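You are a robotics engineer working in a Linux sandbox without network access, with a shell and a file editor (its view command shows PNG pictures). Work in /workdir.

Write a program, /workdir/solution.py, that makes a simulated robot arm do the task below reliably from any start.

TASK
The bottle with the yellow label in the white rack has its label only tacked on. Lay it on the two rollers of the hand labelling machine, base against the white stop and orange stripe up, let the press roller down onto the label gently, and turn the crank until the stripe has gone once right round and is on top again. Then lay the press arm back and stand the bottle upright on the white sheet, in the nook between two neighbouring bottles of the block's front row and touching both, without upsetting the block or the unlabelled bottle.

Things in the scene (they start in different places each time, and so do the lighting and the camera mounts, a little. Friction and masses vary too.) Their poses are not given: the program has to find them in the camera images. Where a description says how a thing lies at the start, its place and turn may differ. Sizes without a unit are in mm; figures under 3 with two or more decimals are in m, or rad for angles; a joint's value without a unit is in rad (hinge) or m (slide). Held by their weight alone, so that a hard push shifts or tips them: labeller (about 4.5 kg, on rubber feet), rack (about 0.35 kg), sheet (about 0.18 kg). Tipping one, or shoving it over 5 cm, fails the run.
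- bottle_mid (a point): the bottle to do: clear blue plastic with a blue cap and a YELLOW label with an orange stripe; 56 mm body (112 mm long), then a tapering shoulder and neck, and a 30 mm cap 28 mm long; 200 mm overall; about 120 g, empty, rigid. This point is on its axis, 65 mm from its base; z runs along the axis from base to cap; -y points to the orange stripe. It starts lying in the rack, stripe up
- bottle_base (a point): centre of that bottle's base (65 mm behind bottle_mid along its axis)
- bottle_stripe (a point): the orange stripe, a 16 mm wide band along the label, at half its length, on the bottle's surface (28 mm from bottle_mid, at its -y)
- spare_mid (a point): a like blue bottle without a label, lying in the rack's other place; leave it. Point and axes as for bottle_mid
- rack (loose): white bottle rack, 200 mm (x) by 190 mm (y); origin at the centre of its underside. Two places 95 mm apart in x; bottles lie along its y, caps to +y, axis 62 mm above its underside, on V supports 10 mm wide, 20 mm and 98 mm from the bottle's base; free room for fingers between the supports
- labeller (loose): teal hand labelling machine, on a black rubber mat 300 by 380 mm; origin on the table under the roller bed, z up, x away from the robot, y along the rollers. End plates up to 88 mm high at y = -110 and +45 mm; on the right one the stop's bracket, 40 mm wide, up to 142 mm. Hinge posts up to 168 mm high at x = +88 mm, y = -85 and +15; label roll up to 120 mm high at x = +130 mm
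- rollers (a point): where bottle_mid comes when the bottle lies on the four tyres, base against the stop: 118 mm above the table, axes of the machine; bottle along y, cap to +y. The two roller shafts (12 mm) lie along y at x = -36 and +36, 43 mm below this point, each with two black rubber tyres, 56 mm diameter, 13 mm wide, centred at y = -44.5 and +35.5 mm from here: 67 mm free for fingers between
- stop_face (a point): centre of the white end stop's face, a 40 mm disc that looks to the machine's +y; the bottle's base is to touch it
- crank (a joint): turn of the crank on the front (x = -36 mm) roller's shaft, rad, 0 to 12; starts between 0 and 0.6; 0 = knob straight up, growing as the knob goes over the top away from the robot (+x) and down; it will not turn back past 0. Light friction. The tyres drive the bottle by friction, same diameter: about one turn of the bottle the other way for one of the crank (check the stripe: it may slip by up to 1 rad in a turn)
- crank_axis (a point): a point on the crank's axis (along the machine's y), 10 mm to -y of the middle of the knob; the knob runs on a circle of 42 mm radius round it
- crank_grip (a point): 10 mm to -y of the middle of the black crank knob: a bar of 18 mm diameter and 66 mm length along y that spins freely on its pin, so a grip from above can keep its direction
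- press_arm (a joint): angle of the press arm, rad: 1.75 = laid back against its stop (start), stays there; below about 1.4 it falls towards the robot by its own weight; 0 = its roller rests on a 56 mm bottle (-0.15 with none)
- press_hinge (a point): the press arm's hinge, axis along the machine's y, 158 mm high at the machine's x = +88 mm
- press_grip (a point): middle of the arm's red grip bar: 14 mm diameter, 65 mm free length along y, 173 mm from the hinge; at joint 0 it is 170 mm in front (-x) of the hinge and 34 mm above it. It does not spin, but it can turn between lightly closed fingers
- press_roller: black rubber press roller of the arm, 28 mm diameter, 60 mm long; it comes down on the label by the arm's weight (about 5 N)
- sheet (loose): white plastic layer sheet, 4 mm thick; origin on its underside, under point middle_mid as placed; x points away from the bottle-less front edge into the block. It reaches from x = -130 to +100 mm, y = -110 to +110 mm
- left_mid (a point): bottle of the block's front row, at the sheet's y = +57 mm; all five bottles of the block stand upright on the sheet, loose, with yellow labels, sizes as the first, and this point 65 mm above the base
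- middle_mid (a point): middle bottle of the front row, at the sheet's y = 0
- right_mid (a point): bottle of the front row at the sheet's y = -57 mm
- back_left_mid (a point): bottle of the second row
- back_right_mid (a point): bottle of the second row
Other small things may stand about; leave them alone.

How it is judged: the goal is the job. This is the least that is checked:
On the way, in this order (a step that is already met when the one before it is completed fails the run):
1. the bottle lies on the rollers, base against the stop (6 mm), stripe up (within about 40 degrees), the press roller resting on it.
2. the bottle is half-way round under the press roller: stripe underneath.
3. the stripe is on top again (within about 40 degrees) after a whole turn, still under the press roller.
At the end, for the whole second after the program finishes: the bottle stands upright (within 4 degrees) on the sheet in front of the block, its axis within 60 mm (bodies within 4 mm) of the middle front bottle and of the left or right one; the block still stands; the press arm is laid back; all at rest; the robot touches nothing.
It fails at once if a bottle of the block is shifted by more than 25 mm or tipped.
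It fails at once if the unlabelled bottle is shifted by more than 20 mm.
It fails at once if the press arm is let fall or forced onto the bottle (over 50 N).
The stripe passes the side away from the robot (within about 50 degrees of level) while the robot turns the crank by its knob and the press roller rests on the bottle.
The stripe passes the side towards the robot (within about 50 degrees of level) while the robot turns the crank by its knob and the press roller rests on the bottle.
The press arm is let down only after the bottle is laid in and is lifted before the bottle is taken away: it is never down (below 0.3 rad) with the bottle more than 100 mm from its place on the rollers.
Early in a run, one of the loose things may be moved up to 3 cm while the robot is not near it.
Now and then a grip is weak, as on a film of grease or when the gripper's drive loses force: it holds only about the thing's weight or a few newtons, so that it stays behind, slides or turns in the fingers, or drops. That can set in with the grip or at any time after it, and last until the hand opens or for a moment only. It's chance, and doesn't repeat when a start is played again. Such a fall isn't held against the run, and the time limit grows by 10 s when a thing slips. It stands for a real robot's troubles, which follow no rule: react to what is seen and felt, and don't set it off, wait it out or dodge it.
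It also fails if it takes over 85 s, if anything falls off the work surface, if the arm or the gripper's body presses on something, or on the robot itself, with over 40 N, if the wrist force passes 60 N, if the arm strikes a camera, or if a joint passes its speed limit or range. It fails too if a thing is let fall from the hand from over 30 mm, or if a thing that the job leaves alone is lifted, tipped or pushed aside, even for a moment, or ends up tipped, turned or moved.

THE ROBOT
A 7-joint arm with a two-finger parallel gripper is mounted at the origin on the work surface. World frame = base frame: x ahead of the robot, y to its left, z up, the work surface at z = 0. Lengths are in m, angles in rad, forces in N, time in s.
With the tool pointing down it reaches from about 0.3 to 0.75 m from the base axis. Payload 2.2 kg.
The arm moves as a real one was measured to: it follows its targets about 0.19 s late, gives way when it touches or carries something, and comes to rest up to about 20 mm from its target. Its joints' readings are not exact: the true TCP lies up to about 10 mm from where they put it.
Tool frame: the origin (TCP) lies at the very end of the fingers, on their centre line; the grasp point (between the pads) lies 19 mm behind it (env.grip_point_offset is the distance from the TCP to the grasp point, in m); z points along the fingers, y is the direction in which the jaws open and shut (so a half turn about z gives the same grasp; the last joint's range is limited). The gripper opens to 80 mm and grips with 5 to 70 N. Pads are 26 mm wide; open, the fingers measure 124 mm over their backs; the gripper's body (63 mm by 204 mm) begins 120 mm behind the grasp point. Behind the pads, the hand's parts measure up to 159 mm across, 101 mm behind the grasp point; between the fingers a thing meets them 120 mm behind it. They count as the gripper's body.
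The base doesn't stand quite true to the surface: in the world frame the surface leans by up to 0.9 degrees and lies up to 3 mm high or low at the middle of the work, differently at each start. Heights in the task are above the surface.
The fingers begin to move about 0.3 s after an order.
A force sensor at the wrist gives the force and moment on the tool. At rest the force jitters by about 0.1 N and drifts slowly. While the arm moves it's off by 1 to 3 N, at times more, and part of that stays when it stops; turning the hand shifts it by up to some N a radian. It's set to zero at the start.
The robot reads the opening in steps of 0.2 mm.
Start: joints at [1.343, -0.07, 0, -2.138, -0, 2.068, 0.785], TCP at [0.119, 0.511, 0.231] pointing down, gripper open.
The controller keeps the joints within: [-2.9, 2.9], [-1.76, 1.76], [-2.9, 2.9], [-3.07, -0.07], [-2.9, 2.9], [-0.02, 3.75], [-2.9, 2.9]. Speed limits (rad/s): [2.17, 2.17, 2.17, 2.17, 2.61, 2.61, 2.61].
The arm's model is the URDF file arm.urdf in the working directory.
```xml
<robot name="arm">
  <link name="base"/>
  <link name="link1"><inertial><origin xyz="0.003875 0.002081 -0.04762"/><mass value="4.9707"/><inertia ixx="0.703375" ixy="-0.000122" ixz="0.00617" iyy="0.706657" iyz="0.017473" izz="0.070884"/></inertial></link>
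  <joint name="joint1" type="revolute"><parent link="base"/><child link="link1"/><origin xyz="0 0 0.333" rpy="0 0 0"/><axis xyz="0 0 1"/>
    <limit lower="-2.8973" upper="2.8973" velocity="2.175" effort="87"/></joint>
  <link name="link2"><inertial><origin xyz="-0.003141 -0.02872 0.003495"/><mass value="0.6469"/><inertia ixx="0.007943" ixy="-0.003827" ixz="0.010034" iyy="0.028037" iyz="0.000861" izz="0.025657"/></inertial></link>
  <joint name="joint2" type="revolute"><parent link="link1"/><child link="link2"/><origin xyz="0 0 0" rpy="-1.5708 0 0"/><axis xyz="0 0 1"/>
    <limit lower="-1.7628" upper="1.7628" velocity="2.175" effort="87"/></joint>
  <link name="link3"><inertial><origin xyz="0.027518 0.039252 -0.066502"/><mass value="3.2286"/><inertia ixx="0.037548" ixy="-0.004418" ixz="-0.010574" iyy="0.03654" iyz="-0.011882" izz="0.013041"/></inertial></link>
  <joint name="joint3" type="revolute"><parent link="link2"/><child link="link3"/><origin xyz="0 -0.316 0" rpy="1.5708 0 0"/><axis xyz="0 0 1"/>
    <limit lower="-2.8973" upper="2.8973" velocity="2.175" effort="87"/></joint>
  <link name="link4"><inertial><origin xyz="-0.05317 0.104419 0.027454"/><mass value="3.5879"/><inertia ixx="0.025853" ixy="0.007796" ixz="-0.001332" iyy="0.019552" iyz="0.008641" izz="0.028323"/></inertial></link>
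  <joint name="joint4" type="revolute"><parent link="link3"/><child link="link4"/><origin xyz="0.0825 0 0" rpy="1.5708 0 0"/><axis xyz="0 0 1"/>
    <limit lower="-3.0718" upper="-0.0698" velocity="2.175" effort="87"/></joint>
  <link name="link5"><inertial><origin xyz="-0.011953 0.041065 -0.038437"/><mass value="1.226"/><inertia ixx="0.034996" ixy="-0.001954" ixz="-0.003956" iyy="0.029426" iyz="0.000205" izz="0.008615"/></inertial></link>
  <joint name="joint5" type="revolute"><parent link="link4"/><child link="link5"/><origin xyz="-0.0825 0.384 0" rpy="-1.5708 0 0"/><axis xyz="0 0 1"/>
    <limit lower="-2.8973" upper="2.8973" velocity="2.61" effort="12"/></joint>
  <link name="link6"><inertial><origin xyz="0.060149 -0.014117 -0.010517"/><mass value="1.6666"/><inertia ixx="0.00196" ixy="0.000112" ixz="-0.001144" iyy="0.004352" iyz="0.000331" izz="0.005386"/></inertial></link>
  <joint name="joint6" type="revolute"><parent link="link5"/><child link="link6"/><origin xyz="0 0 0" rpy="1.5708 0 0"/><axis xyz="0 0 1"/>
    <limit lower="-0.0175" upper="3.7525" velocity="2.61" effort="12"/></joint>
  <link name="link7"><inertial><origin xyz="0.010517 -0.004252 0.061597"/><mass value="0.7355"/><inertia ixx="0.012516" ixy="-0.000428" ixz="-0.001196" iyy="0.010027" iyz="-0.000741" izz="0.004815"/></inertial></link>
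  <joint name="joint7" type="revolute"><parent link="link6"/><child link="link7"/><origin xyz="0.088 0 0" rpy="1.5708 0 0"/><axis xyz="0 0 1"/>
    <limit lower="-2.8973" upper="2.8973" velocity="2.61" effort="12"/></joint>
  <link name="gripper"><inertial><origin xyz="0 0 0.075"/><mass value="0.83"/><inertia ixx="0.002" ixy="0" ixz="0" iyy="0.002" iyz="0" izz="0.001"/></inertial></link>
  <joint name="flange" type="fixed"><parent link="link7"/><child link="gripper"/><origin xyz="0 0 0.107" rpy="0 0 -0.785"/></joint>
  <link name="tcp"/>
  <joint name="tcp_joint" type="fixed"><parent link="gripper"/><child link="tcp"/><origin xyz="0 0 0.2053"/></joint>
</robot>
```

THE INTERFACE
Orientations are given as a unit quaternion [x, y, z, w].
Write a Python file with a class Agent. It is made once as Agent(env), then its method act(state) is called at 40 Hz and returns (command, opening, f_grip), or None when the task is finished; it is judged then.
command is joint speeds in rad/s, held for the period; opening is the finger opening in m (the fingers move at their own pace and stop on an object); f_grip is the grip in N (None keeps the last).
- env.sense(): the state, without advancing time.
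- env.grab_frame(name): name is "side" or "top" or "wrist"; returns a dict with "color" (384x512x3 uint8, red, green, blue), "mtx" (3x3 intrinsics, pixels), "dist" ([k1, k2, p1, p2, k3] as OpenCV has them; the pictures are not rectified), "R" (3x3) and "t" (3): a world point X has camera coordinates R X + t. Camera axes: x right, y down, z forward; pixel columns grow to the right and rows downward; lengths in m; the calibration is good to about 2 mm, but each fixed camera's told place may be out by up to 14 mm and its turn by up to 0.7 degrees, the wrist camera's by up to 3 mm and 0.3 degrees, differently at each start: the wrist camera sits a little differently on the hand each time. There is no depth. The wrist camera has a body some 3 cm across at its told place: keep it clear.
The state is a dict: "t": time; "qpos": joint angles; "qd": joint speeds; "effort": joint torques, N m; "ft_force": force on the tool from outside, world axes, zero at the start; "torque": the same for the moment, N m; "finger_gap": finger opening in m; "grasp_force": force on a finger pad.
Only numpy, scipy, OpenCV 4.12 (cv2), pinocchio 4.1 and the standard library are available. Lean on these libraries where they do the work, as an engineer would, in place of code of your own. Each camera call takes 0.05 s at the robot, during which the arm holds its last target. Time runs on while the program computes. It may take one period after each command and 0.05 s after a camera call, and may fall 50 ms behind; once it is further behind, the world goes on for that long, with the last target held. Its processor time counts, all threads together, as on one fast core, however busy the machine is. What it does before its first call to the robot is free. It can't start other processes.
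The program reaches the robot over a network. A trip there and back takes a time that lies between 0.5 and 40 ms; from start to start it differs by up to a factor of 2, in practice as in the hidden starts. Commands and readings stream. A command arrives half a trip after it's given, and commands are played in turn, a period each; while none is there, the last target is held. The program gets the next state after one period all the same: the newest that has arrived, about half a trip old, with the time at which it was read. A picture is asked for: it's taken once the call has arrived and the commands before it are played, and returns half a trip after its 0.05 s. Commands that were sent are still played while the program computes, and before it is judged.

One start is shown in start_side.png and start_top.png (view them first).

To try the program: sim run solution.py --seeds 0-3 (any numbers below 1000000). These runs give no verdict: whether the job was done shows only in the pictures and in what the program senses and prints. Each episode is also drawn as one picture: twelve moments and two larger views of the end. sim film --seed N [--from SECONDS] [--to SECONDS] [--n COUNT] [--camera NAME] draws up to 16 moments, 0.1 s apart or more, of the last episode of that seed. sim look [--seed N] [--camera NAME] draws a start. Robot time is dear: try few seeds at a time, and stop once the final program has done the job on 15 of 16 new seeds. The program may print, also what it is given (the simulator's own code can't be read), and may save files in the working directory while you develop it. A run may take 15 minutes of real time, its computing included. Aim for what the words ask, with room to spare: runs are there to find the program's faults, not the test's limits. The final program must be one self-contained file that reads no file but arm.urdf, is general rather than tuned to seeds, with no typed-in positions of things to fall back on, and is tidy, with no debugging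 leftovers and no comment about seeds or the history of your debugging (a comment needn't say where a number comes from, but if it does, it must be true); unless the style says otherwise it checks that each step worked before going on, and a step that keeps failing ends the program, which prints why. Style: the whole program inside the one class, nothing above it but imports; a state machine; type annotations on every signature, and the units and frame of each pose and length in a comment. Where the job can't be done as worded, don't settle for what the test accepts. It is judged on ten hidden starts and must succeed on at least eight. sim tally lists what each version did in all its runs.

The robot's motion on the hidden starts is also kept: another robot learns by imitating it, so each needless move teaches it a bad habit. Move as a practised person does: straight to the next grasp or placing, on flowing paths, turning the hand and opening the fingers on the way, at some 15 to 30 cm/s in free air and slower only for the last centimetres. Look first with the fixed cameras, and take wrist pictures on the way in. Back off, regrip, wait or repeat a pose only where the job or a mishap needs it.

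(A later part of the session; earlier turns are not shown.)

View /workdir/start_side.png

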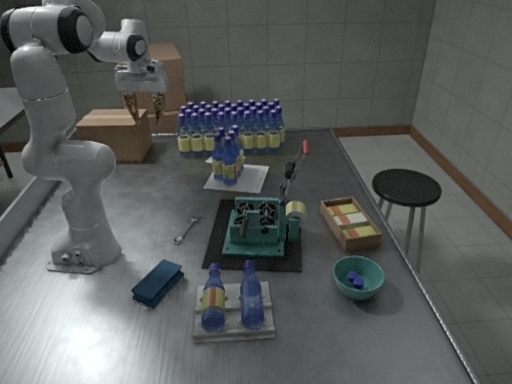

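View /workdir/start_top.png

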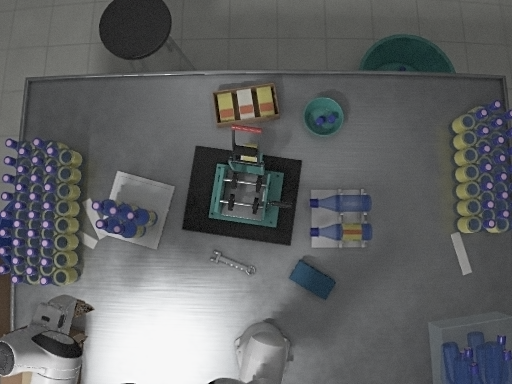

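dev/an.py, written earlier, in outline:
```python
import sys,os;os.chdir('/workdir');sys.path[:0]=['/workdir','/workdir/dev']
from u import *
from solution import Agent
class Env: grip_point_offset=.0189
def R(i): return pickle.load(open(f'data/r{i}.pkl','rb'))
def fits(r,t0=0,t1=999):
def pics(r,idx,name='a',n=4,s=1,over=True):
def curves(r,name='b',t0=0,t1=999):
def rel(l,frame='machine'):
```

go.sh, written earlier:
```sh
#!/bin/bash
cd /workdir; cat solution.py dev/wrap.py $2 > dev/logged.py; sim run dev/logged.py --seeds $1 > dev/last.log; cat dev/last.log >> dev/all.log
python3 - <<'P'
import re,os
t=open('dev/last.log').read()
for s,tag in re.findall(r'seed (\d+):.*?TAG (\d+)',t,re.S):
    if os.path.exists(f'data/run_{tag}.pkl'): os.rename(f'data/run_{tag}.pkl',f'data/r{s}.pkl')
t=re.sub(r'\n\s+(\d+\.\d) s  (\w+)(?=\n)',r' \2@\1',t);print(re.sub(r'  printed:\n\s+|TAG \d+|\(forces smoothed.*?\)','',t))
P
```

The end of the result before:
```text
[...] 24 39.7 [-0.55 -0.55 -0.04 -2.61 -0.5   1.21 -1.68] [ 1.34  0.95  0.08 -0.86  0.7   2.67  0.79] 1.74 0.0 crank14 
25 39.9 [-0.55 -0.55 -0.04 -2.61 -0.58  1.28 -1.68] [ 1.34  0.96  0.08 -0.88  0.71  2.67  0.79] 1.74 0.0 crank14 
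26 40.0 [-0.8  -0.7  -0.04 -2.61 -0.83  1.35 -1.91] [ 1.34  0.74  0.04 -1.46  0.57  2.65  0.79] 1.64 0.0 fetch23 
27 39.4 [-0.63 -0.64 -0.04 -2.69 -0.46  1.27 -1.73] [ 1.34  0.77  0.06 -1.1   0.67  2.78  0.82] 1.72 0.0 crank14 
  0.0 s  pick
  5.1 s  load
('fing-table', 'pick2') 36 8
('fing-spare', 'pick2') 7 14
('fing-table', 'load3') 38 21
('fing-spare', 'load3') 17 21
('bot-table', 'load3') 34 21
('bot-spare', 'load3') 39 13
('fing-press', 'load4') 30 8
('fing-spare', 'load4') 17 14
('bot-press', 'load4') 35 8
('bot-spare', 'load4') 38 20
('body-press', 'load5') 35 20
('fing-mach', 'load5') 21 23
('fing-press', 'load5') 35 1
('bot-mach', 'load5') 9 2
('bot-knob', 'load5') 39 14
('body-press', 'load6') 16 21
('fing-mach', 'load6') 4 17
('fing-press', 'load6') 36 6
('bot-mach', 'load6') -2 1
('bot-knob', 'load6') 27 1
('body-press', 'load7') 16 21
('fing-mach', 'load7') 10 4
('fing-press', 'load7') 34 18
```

```bash
cd /workdir && python3 dev/fake.py dyn 4 1; dev/go.sh 9 dev/inj2.py
```

```text
  0.0 s  survey
  0.0 s  pick
  4.9 s  load
  9.8 s  lower_press
 15.9 s  crank
 23.9 s  raise_press
 29.6 s  fetch
 32.5 s  stand
 38.4 s  check
 39.3 s  gaps to the neighbours: -0.0 and 0.0 mm
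 39.3 s  done

seed 9: ran (55.26 s, 0.26 s of it while the program computed)
  peaks : {'wrist_N': 10.21, 'joint_speed': 0.62}
  printed: survey@0.0
     pick@0.2 load@5.6
      7.5 s  load: it slipped from the fingers recover@7.5 pick@9.4 load@14.4 align@21.7 fetch@21.7 stand@24.6
     27.3 s  stand: it slipped from the fingers recover@27.3
     28.3 s  recover: the bottle is not in the wrist picture scan_table@28.3 recover@31.8 pick@32.8 load@37.8 fetch@44.9 stand@47.9 check@52.9
     53.7 s  gaps to the neighbours: 0.3 and 0.3 mm done@53.7
seed 9 drawn, picture: /workdir/pics/film_38_9.png
1 run
```

View /workdir/pics/film_38_9.png

```bash
cd /workdir/dev; python3 -c "
from an import *; r=R(9); curves(r,'b',5,60)"
```

View /workdir/pics/b.png

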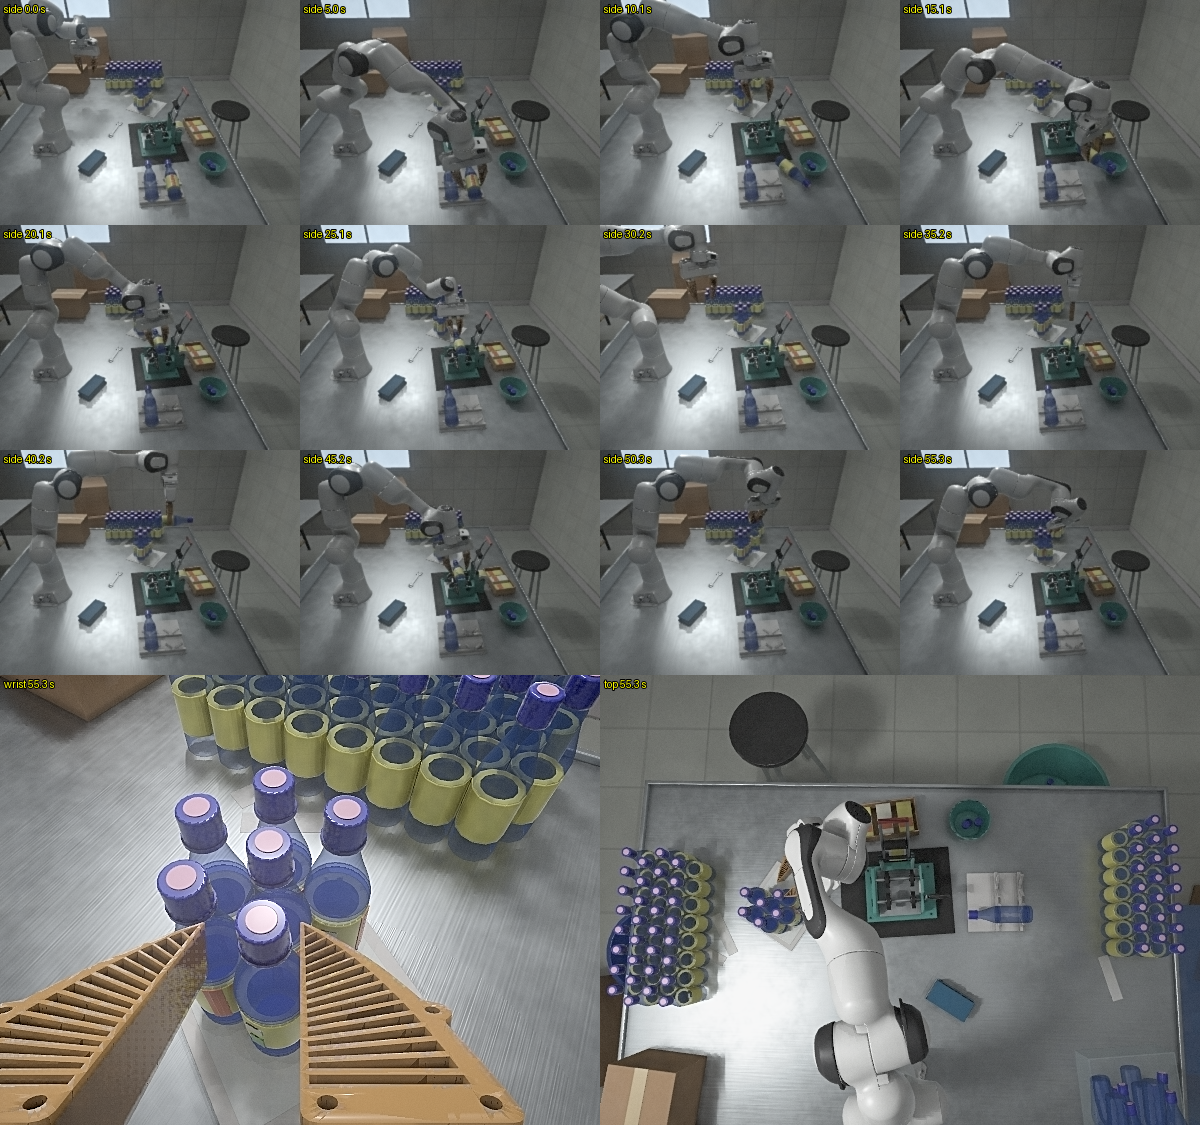

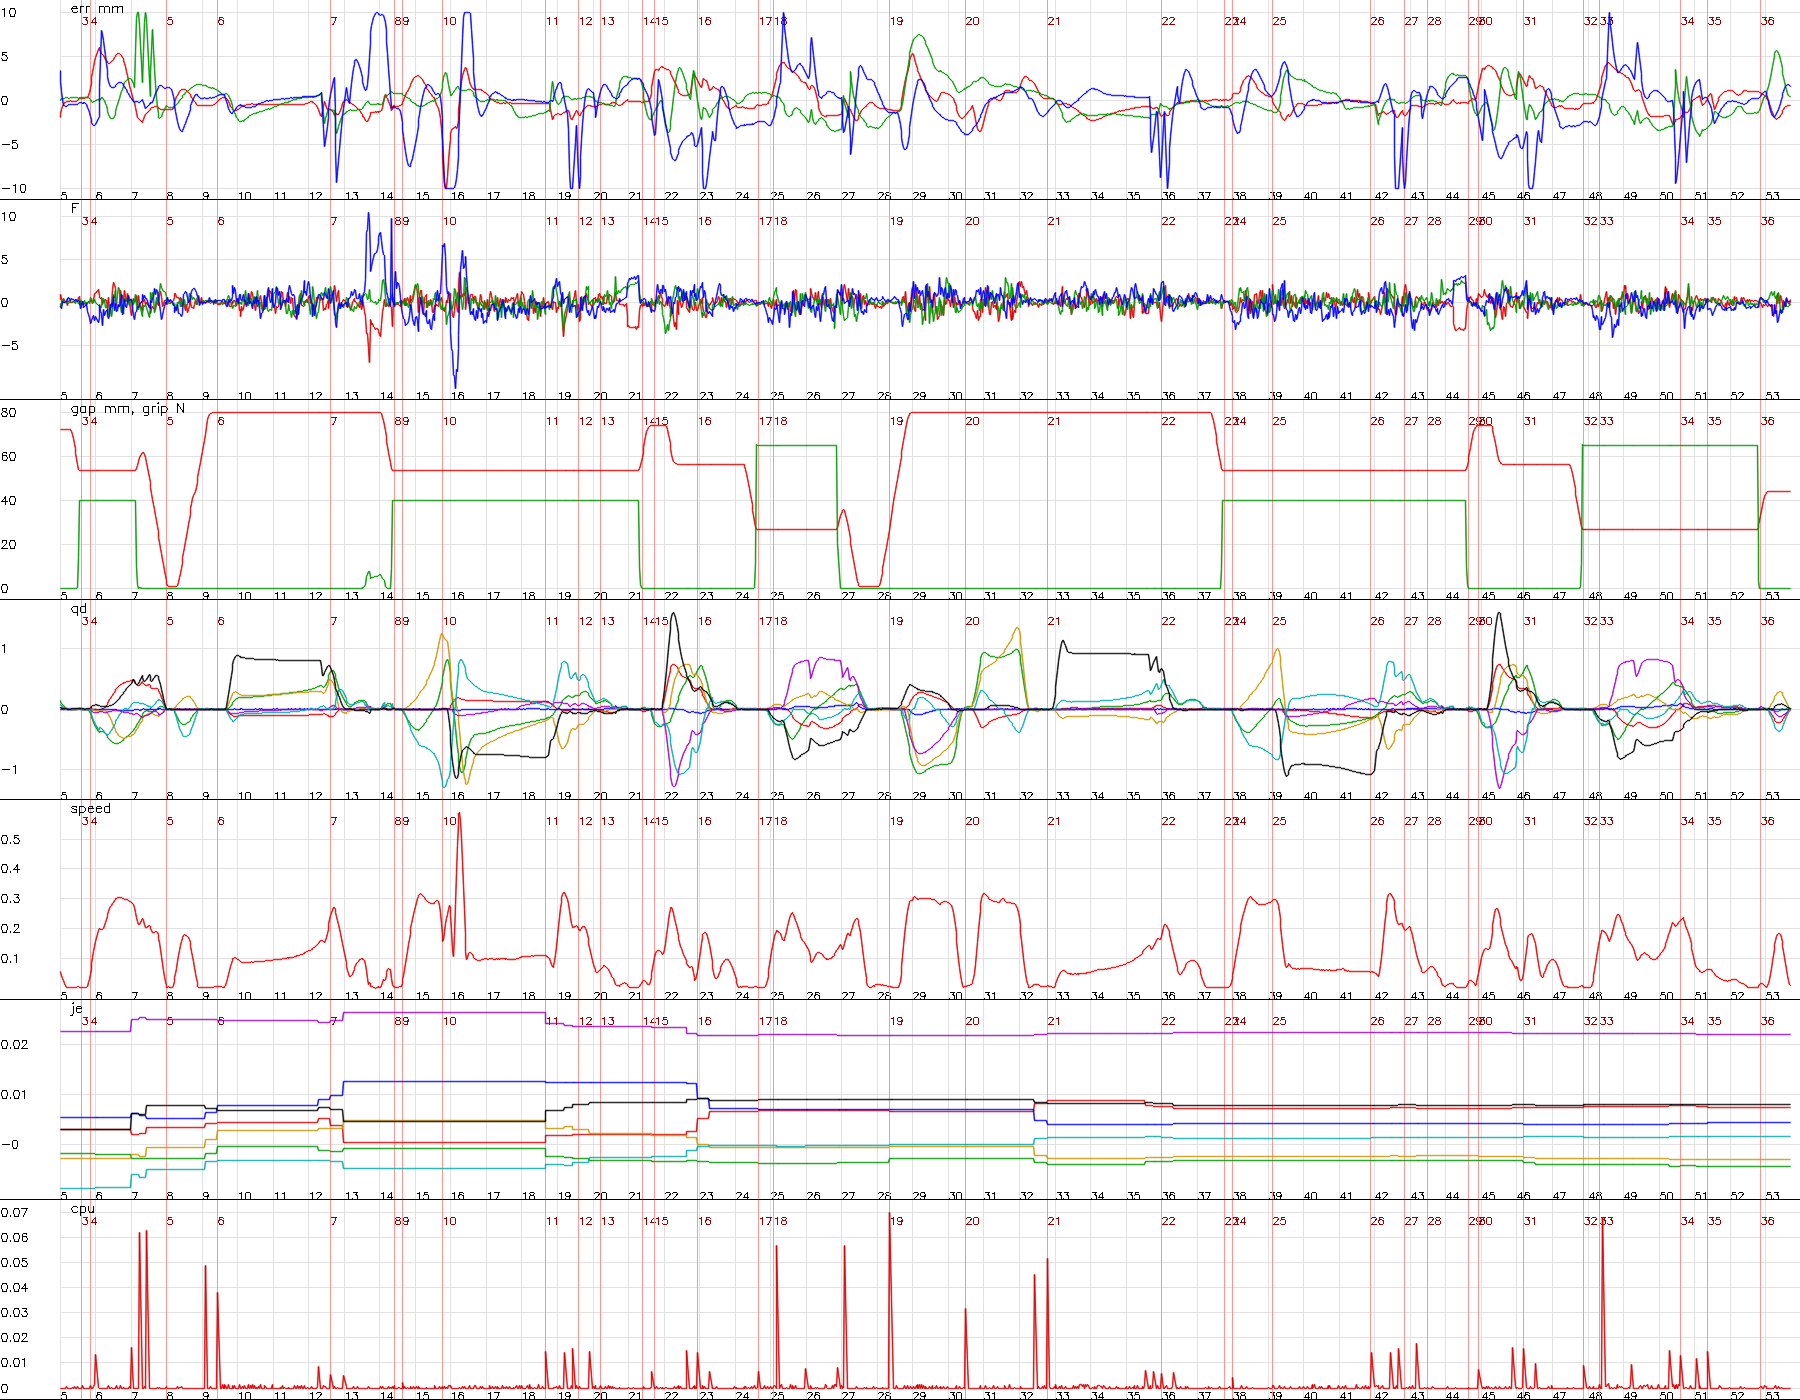

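```bash
cd /workdir/dev; python3 -c "
from an import *; r=R(9); fits(r,24,26.5);fits(r,47.5,53);fits(r,11,14.5)
idx=[i for i,v in enumerate(r['V']) if 24.5<v['t']<26.5 or 47.8<v['t']<49 or 12.7<v['t']<13.5]; pics(r,idx[:6],'a',n=3,s=1.3)" | grep -v part
```

View /workdir/pics/a.png

```text
21 24.65 s17 bottle H sh 0.57 n  43 [-1.3 -0.5  1.8] [-0.1  0.7  0. ] chi 1 sd [1.  0.6 1.4 0.6 0.3 0.6]
22 25.18 s18 bottle H sh 0.45 n  34 [ 0.1 -0.2 -0. ] [0.  0.1 0. ] chi 0 sd [0.9 0.6 1.3 0.6 0.3 0.6]
22 25.18 s18 bottle H sh 0.53 n  38 [1.  0.7 2. ] [0.6 0.8 0.6] chi 1 sd [1.3 0.9 1.6 0.7 0.4 0.7]
23 25.98 s18 bottle H sh 0.58 n  45 [-1.8  0.7  0.3] [-0.3 -0.7 -0.2] chi 2 sd [0.9 0.6 1.2 0.6 0.3 0.6]
43 47.88 s32 bottle H sh 0.58 n  43 [-1.  -0.3  1.6] [-0.1  0.6 -0.1] chi 1 sd [1.  0.6 1.4 0.6 0.3 0.6]
44 48.42 s33 bottle H sh 0.42 n  31 [-0.3 -0.4  0.4] [ 0.  -0.   0.1] chi 0 sd [1.  0.6 1.4 0.6 0.3 0.6]
44 48.42 s33 bottle H sh 0.39 n  30 [3.2 1.4 4.8] [0.3 2.7 0.4] chi 2 sd [1.2 1.  2.  0.7 0.5 0.6]
45 49.22 s33 bottle H sh 0.62 n  45 [-0.8 -0.2  0.8] [-0.1 -0.1  0. ] chi 0 sd [0.9 0.5 1.3 0.6 0.3 0.6]
46 50.29 s33 bottle H sh 0.67 n  49 [-0.8 -0.3  0.1] [-0.  -0.5 -0. ] chi 1 sd [0.8 0.5 1.1 0.6 0.3 0.6]
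46 50.29 s33 block  H sh 0.80 n  52 [0.3 0.8 0.4] [-0. -0. -0.] chi 2 sd [1.3 1.5 1.  0.4 0.4 0.3]
47 50.60 s33 bottle H sh 0.60 n  44 [ 0.4  0.2 -0.9] [-0. -0. -0.] chi 0 sd [0.9 0.5 1.2 0.6 0.3 0.6]
47 50.60 s33 block  H sh 0.90 n  65 [ 0.3 -0.1 -0.1] [-0. -0.  0.] chi 0 sd [1.2 1.4 0.8 0.3 0.3 0.3]
48 51.05 s34 bottle H sh 0.58 n  42 [ 0.4  0.1 -0.8] [-0.  0.  0.] chi 0 sd [0.8 0.5 1.2 0.6 0.3 0.6]
48 51.05 s34 block  H sh 1.00 n  89 [-0.1 -0.6 -0. ] [-0.  0.  0.] chi 1 sd [1.  1.2 0.6 0.3 0.3 0.2]
49 51.38 s34 bottle H sh 0.59 n  43 [ 0.2  0.1 -0.6] [-0.  0. -0.] chi 0 sd [0.8 0.4 1.2 0.6 0.3 0.6]
49 51.38 s34 block  H sh 0.99 n  94 [-0.1 -0.4 -0. ] [-0.  0.  0.] chi 0 sd [0.8 1.  0.4 0.2 0.2 0.2]
10 12.27 s6  bottle   sh 0.81 n 129 [-3.  -0.4 -2.3] [ 1.9  1.4 -1.2] chi 1 sd [0.2 0.2 1.4 1.7 2.3 0.2]
11 12.62 s6  bottle   sh 0.83 n 152 [-0.2  0.6  0.8] [-0.1  0.9 -0.1] chi 1 sd [0.2 0.2 0.6 1.2 1.7 0.1]
12 12.97 s7  bottle   sh 0.81 n 188 [-0.3  0.9  1. ] [0.2 0.3 0.1] chi 5 sd [0.1 0.2 0.4 1.1 1.6 0.1]
```

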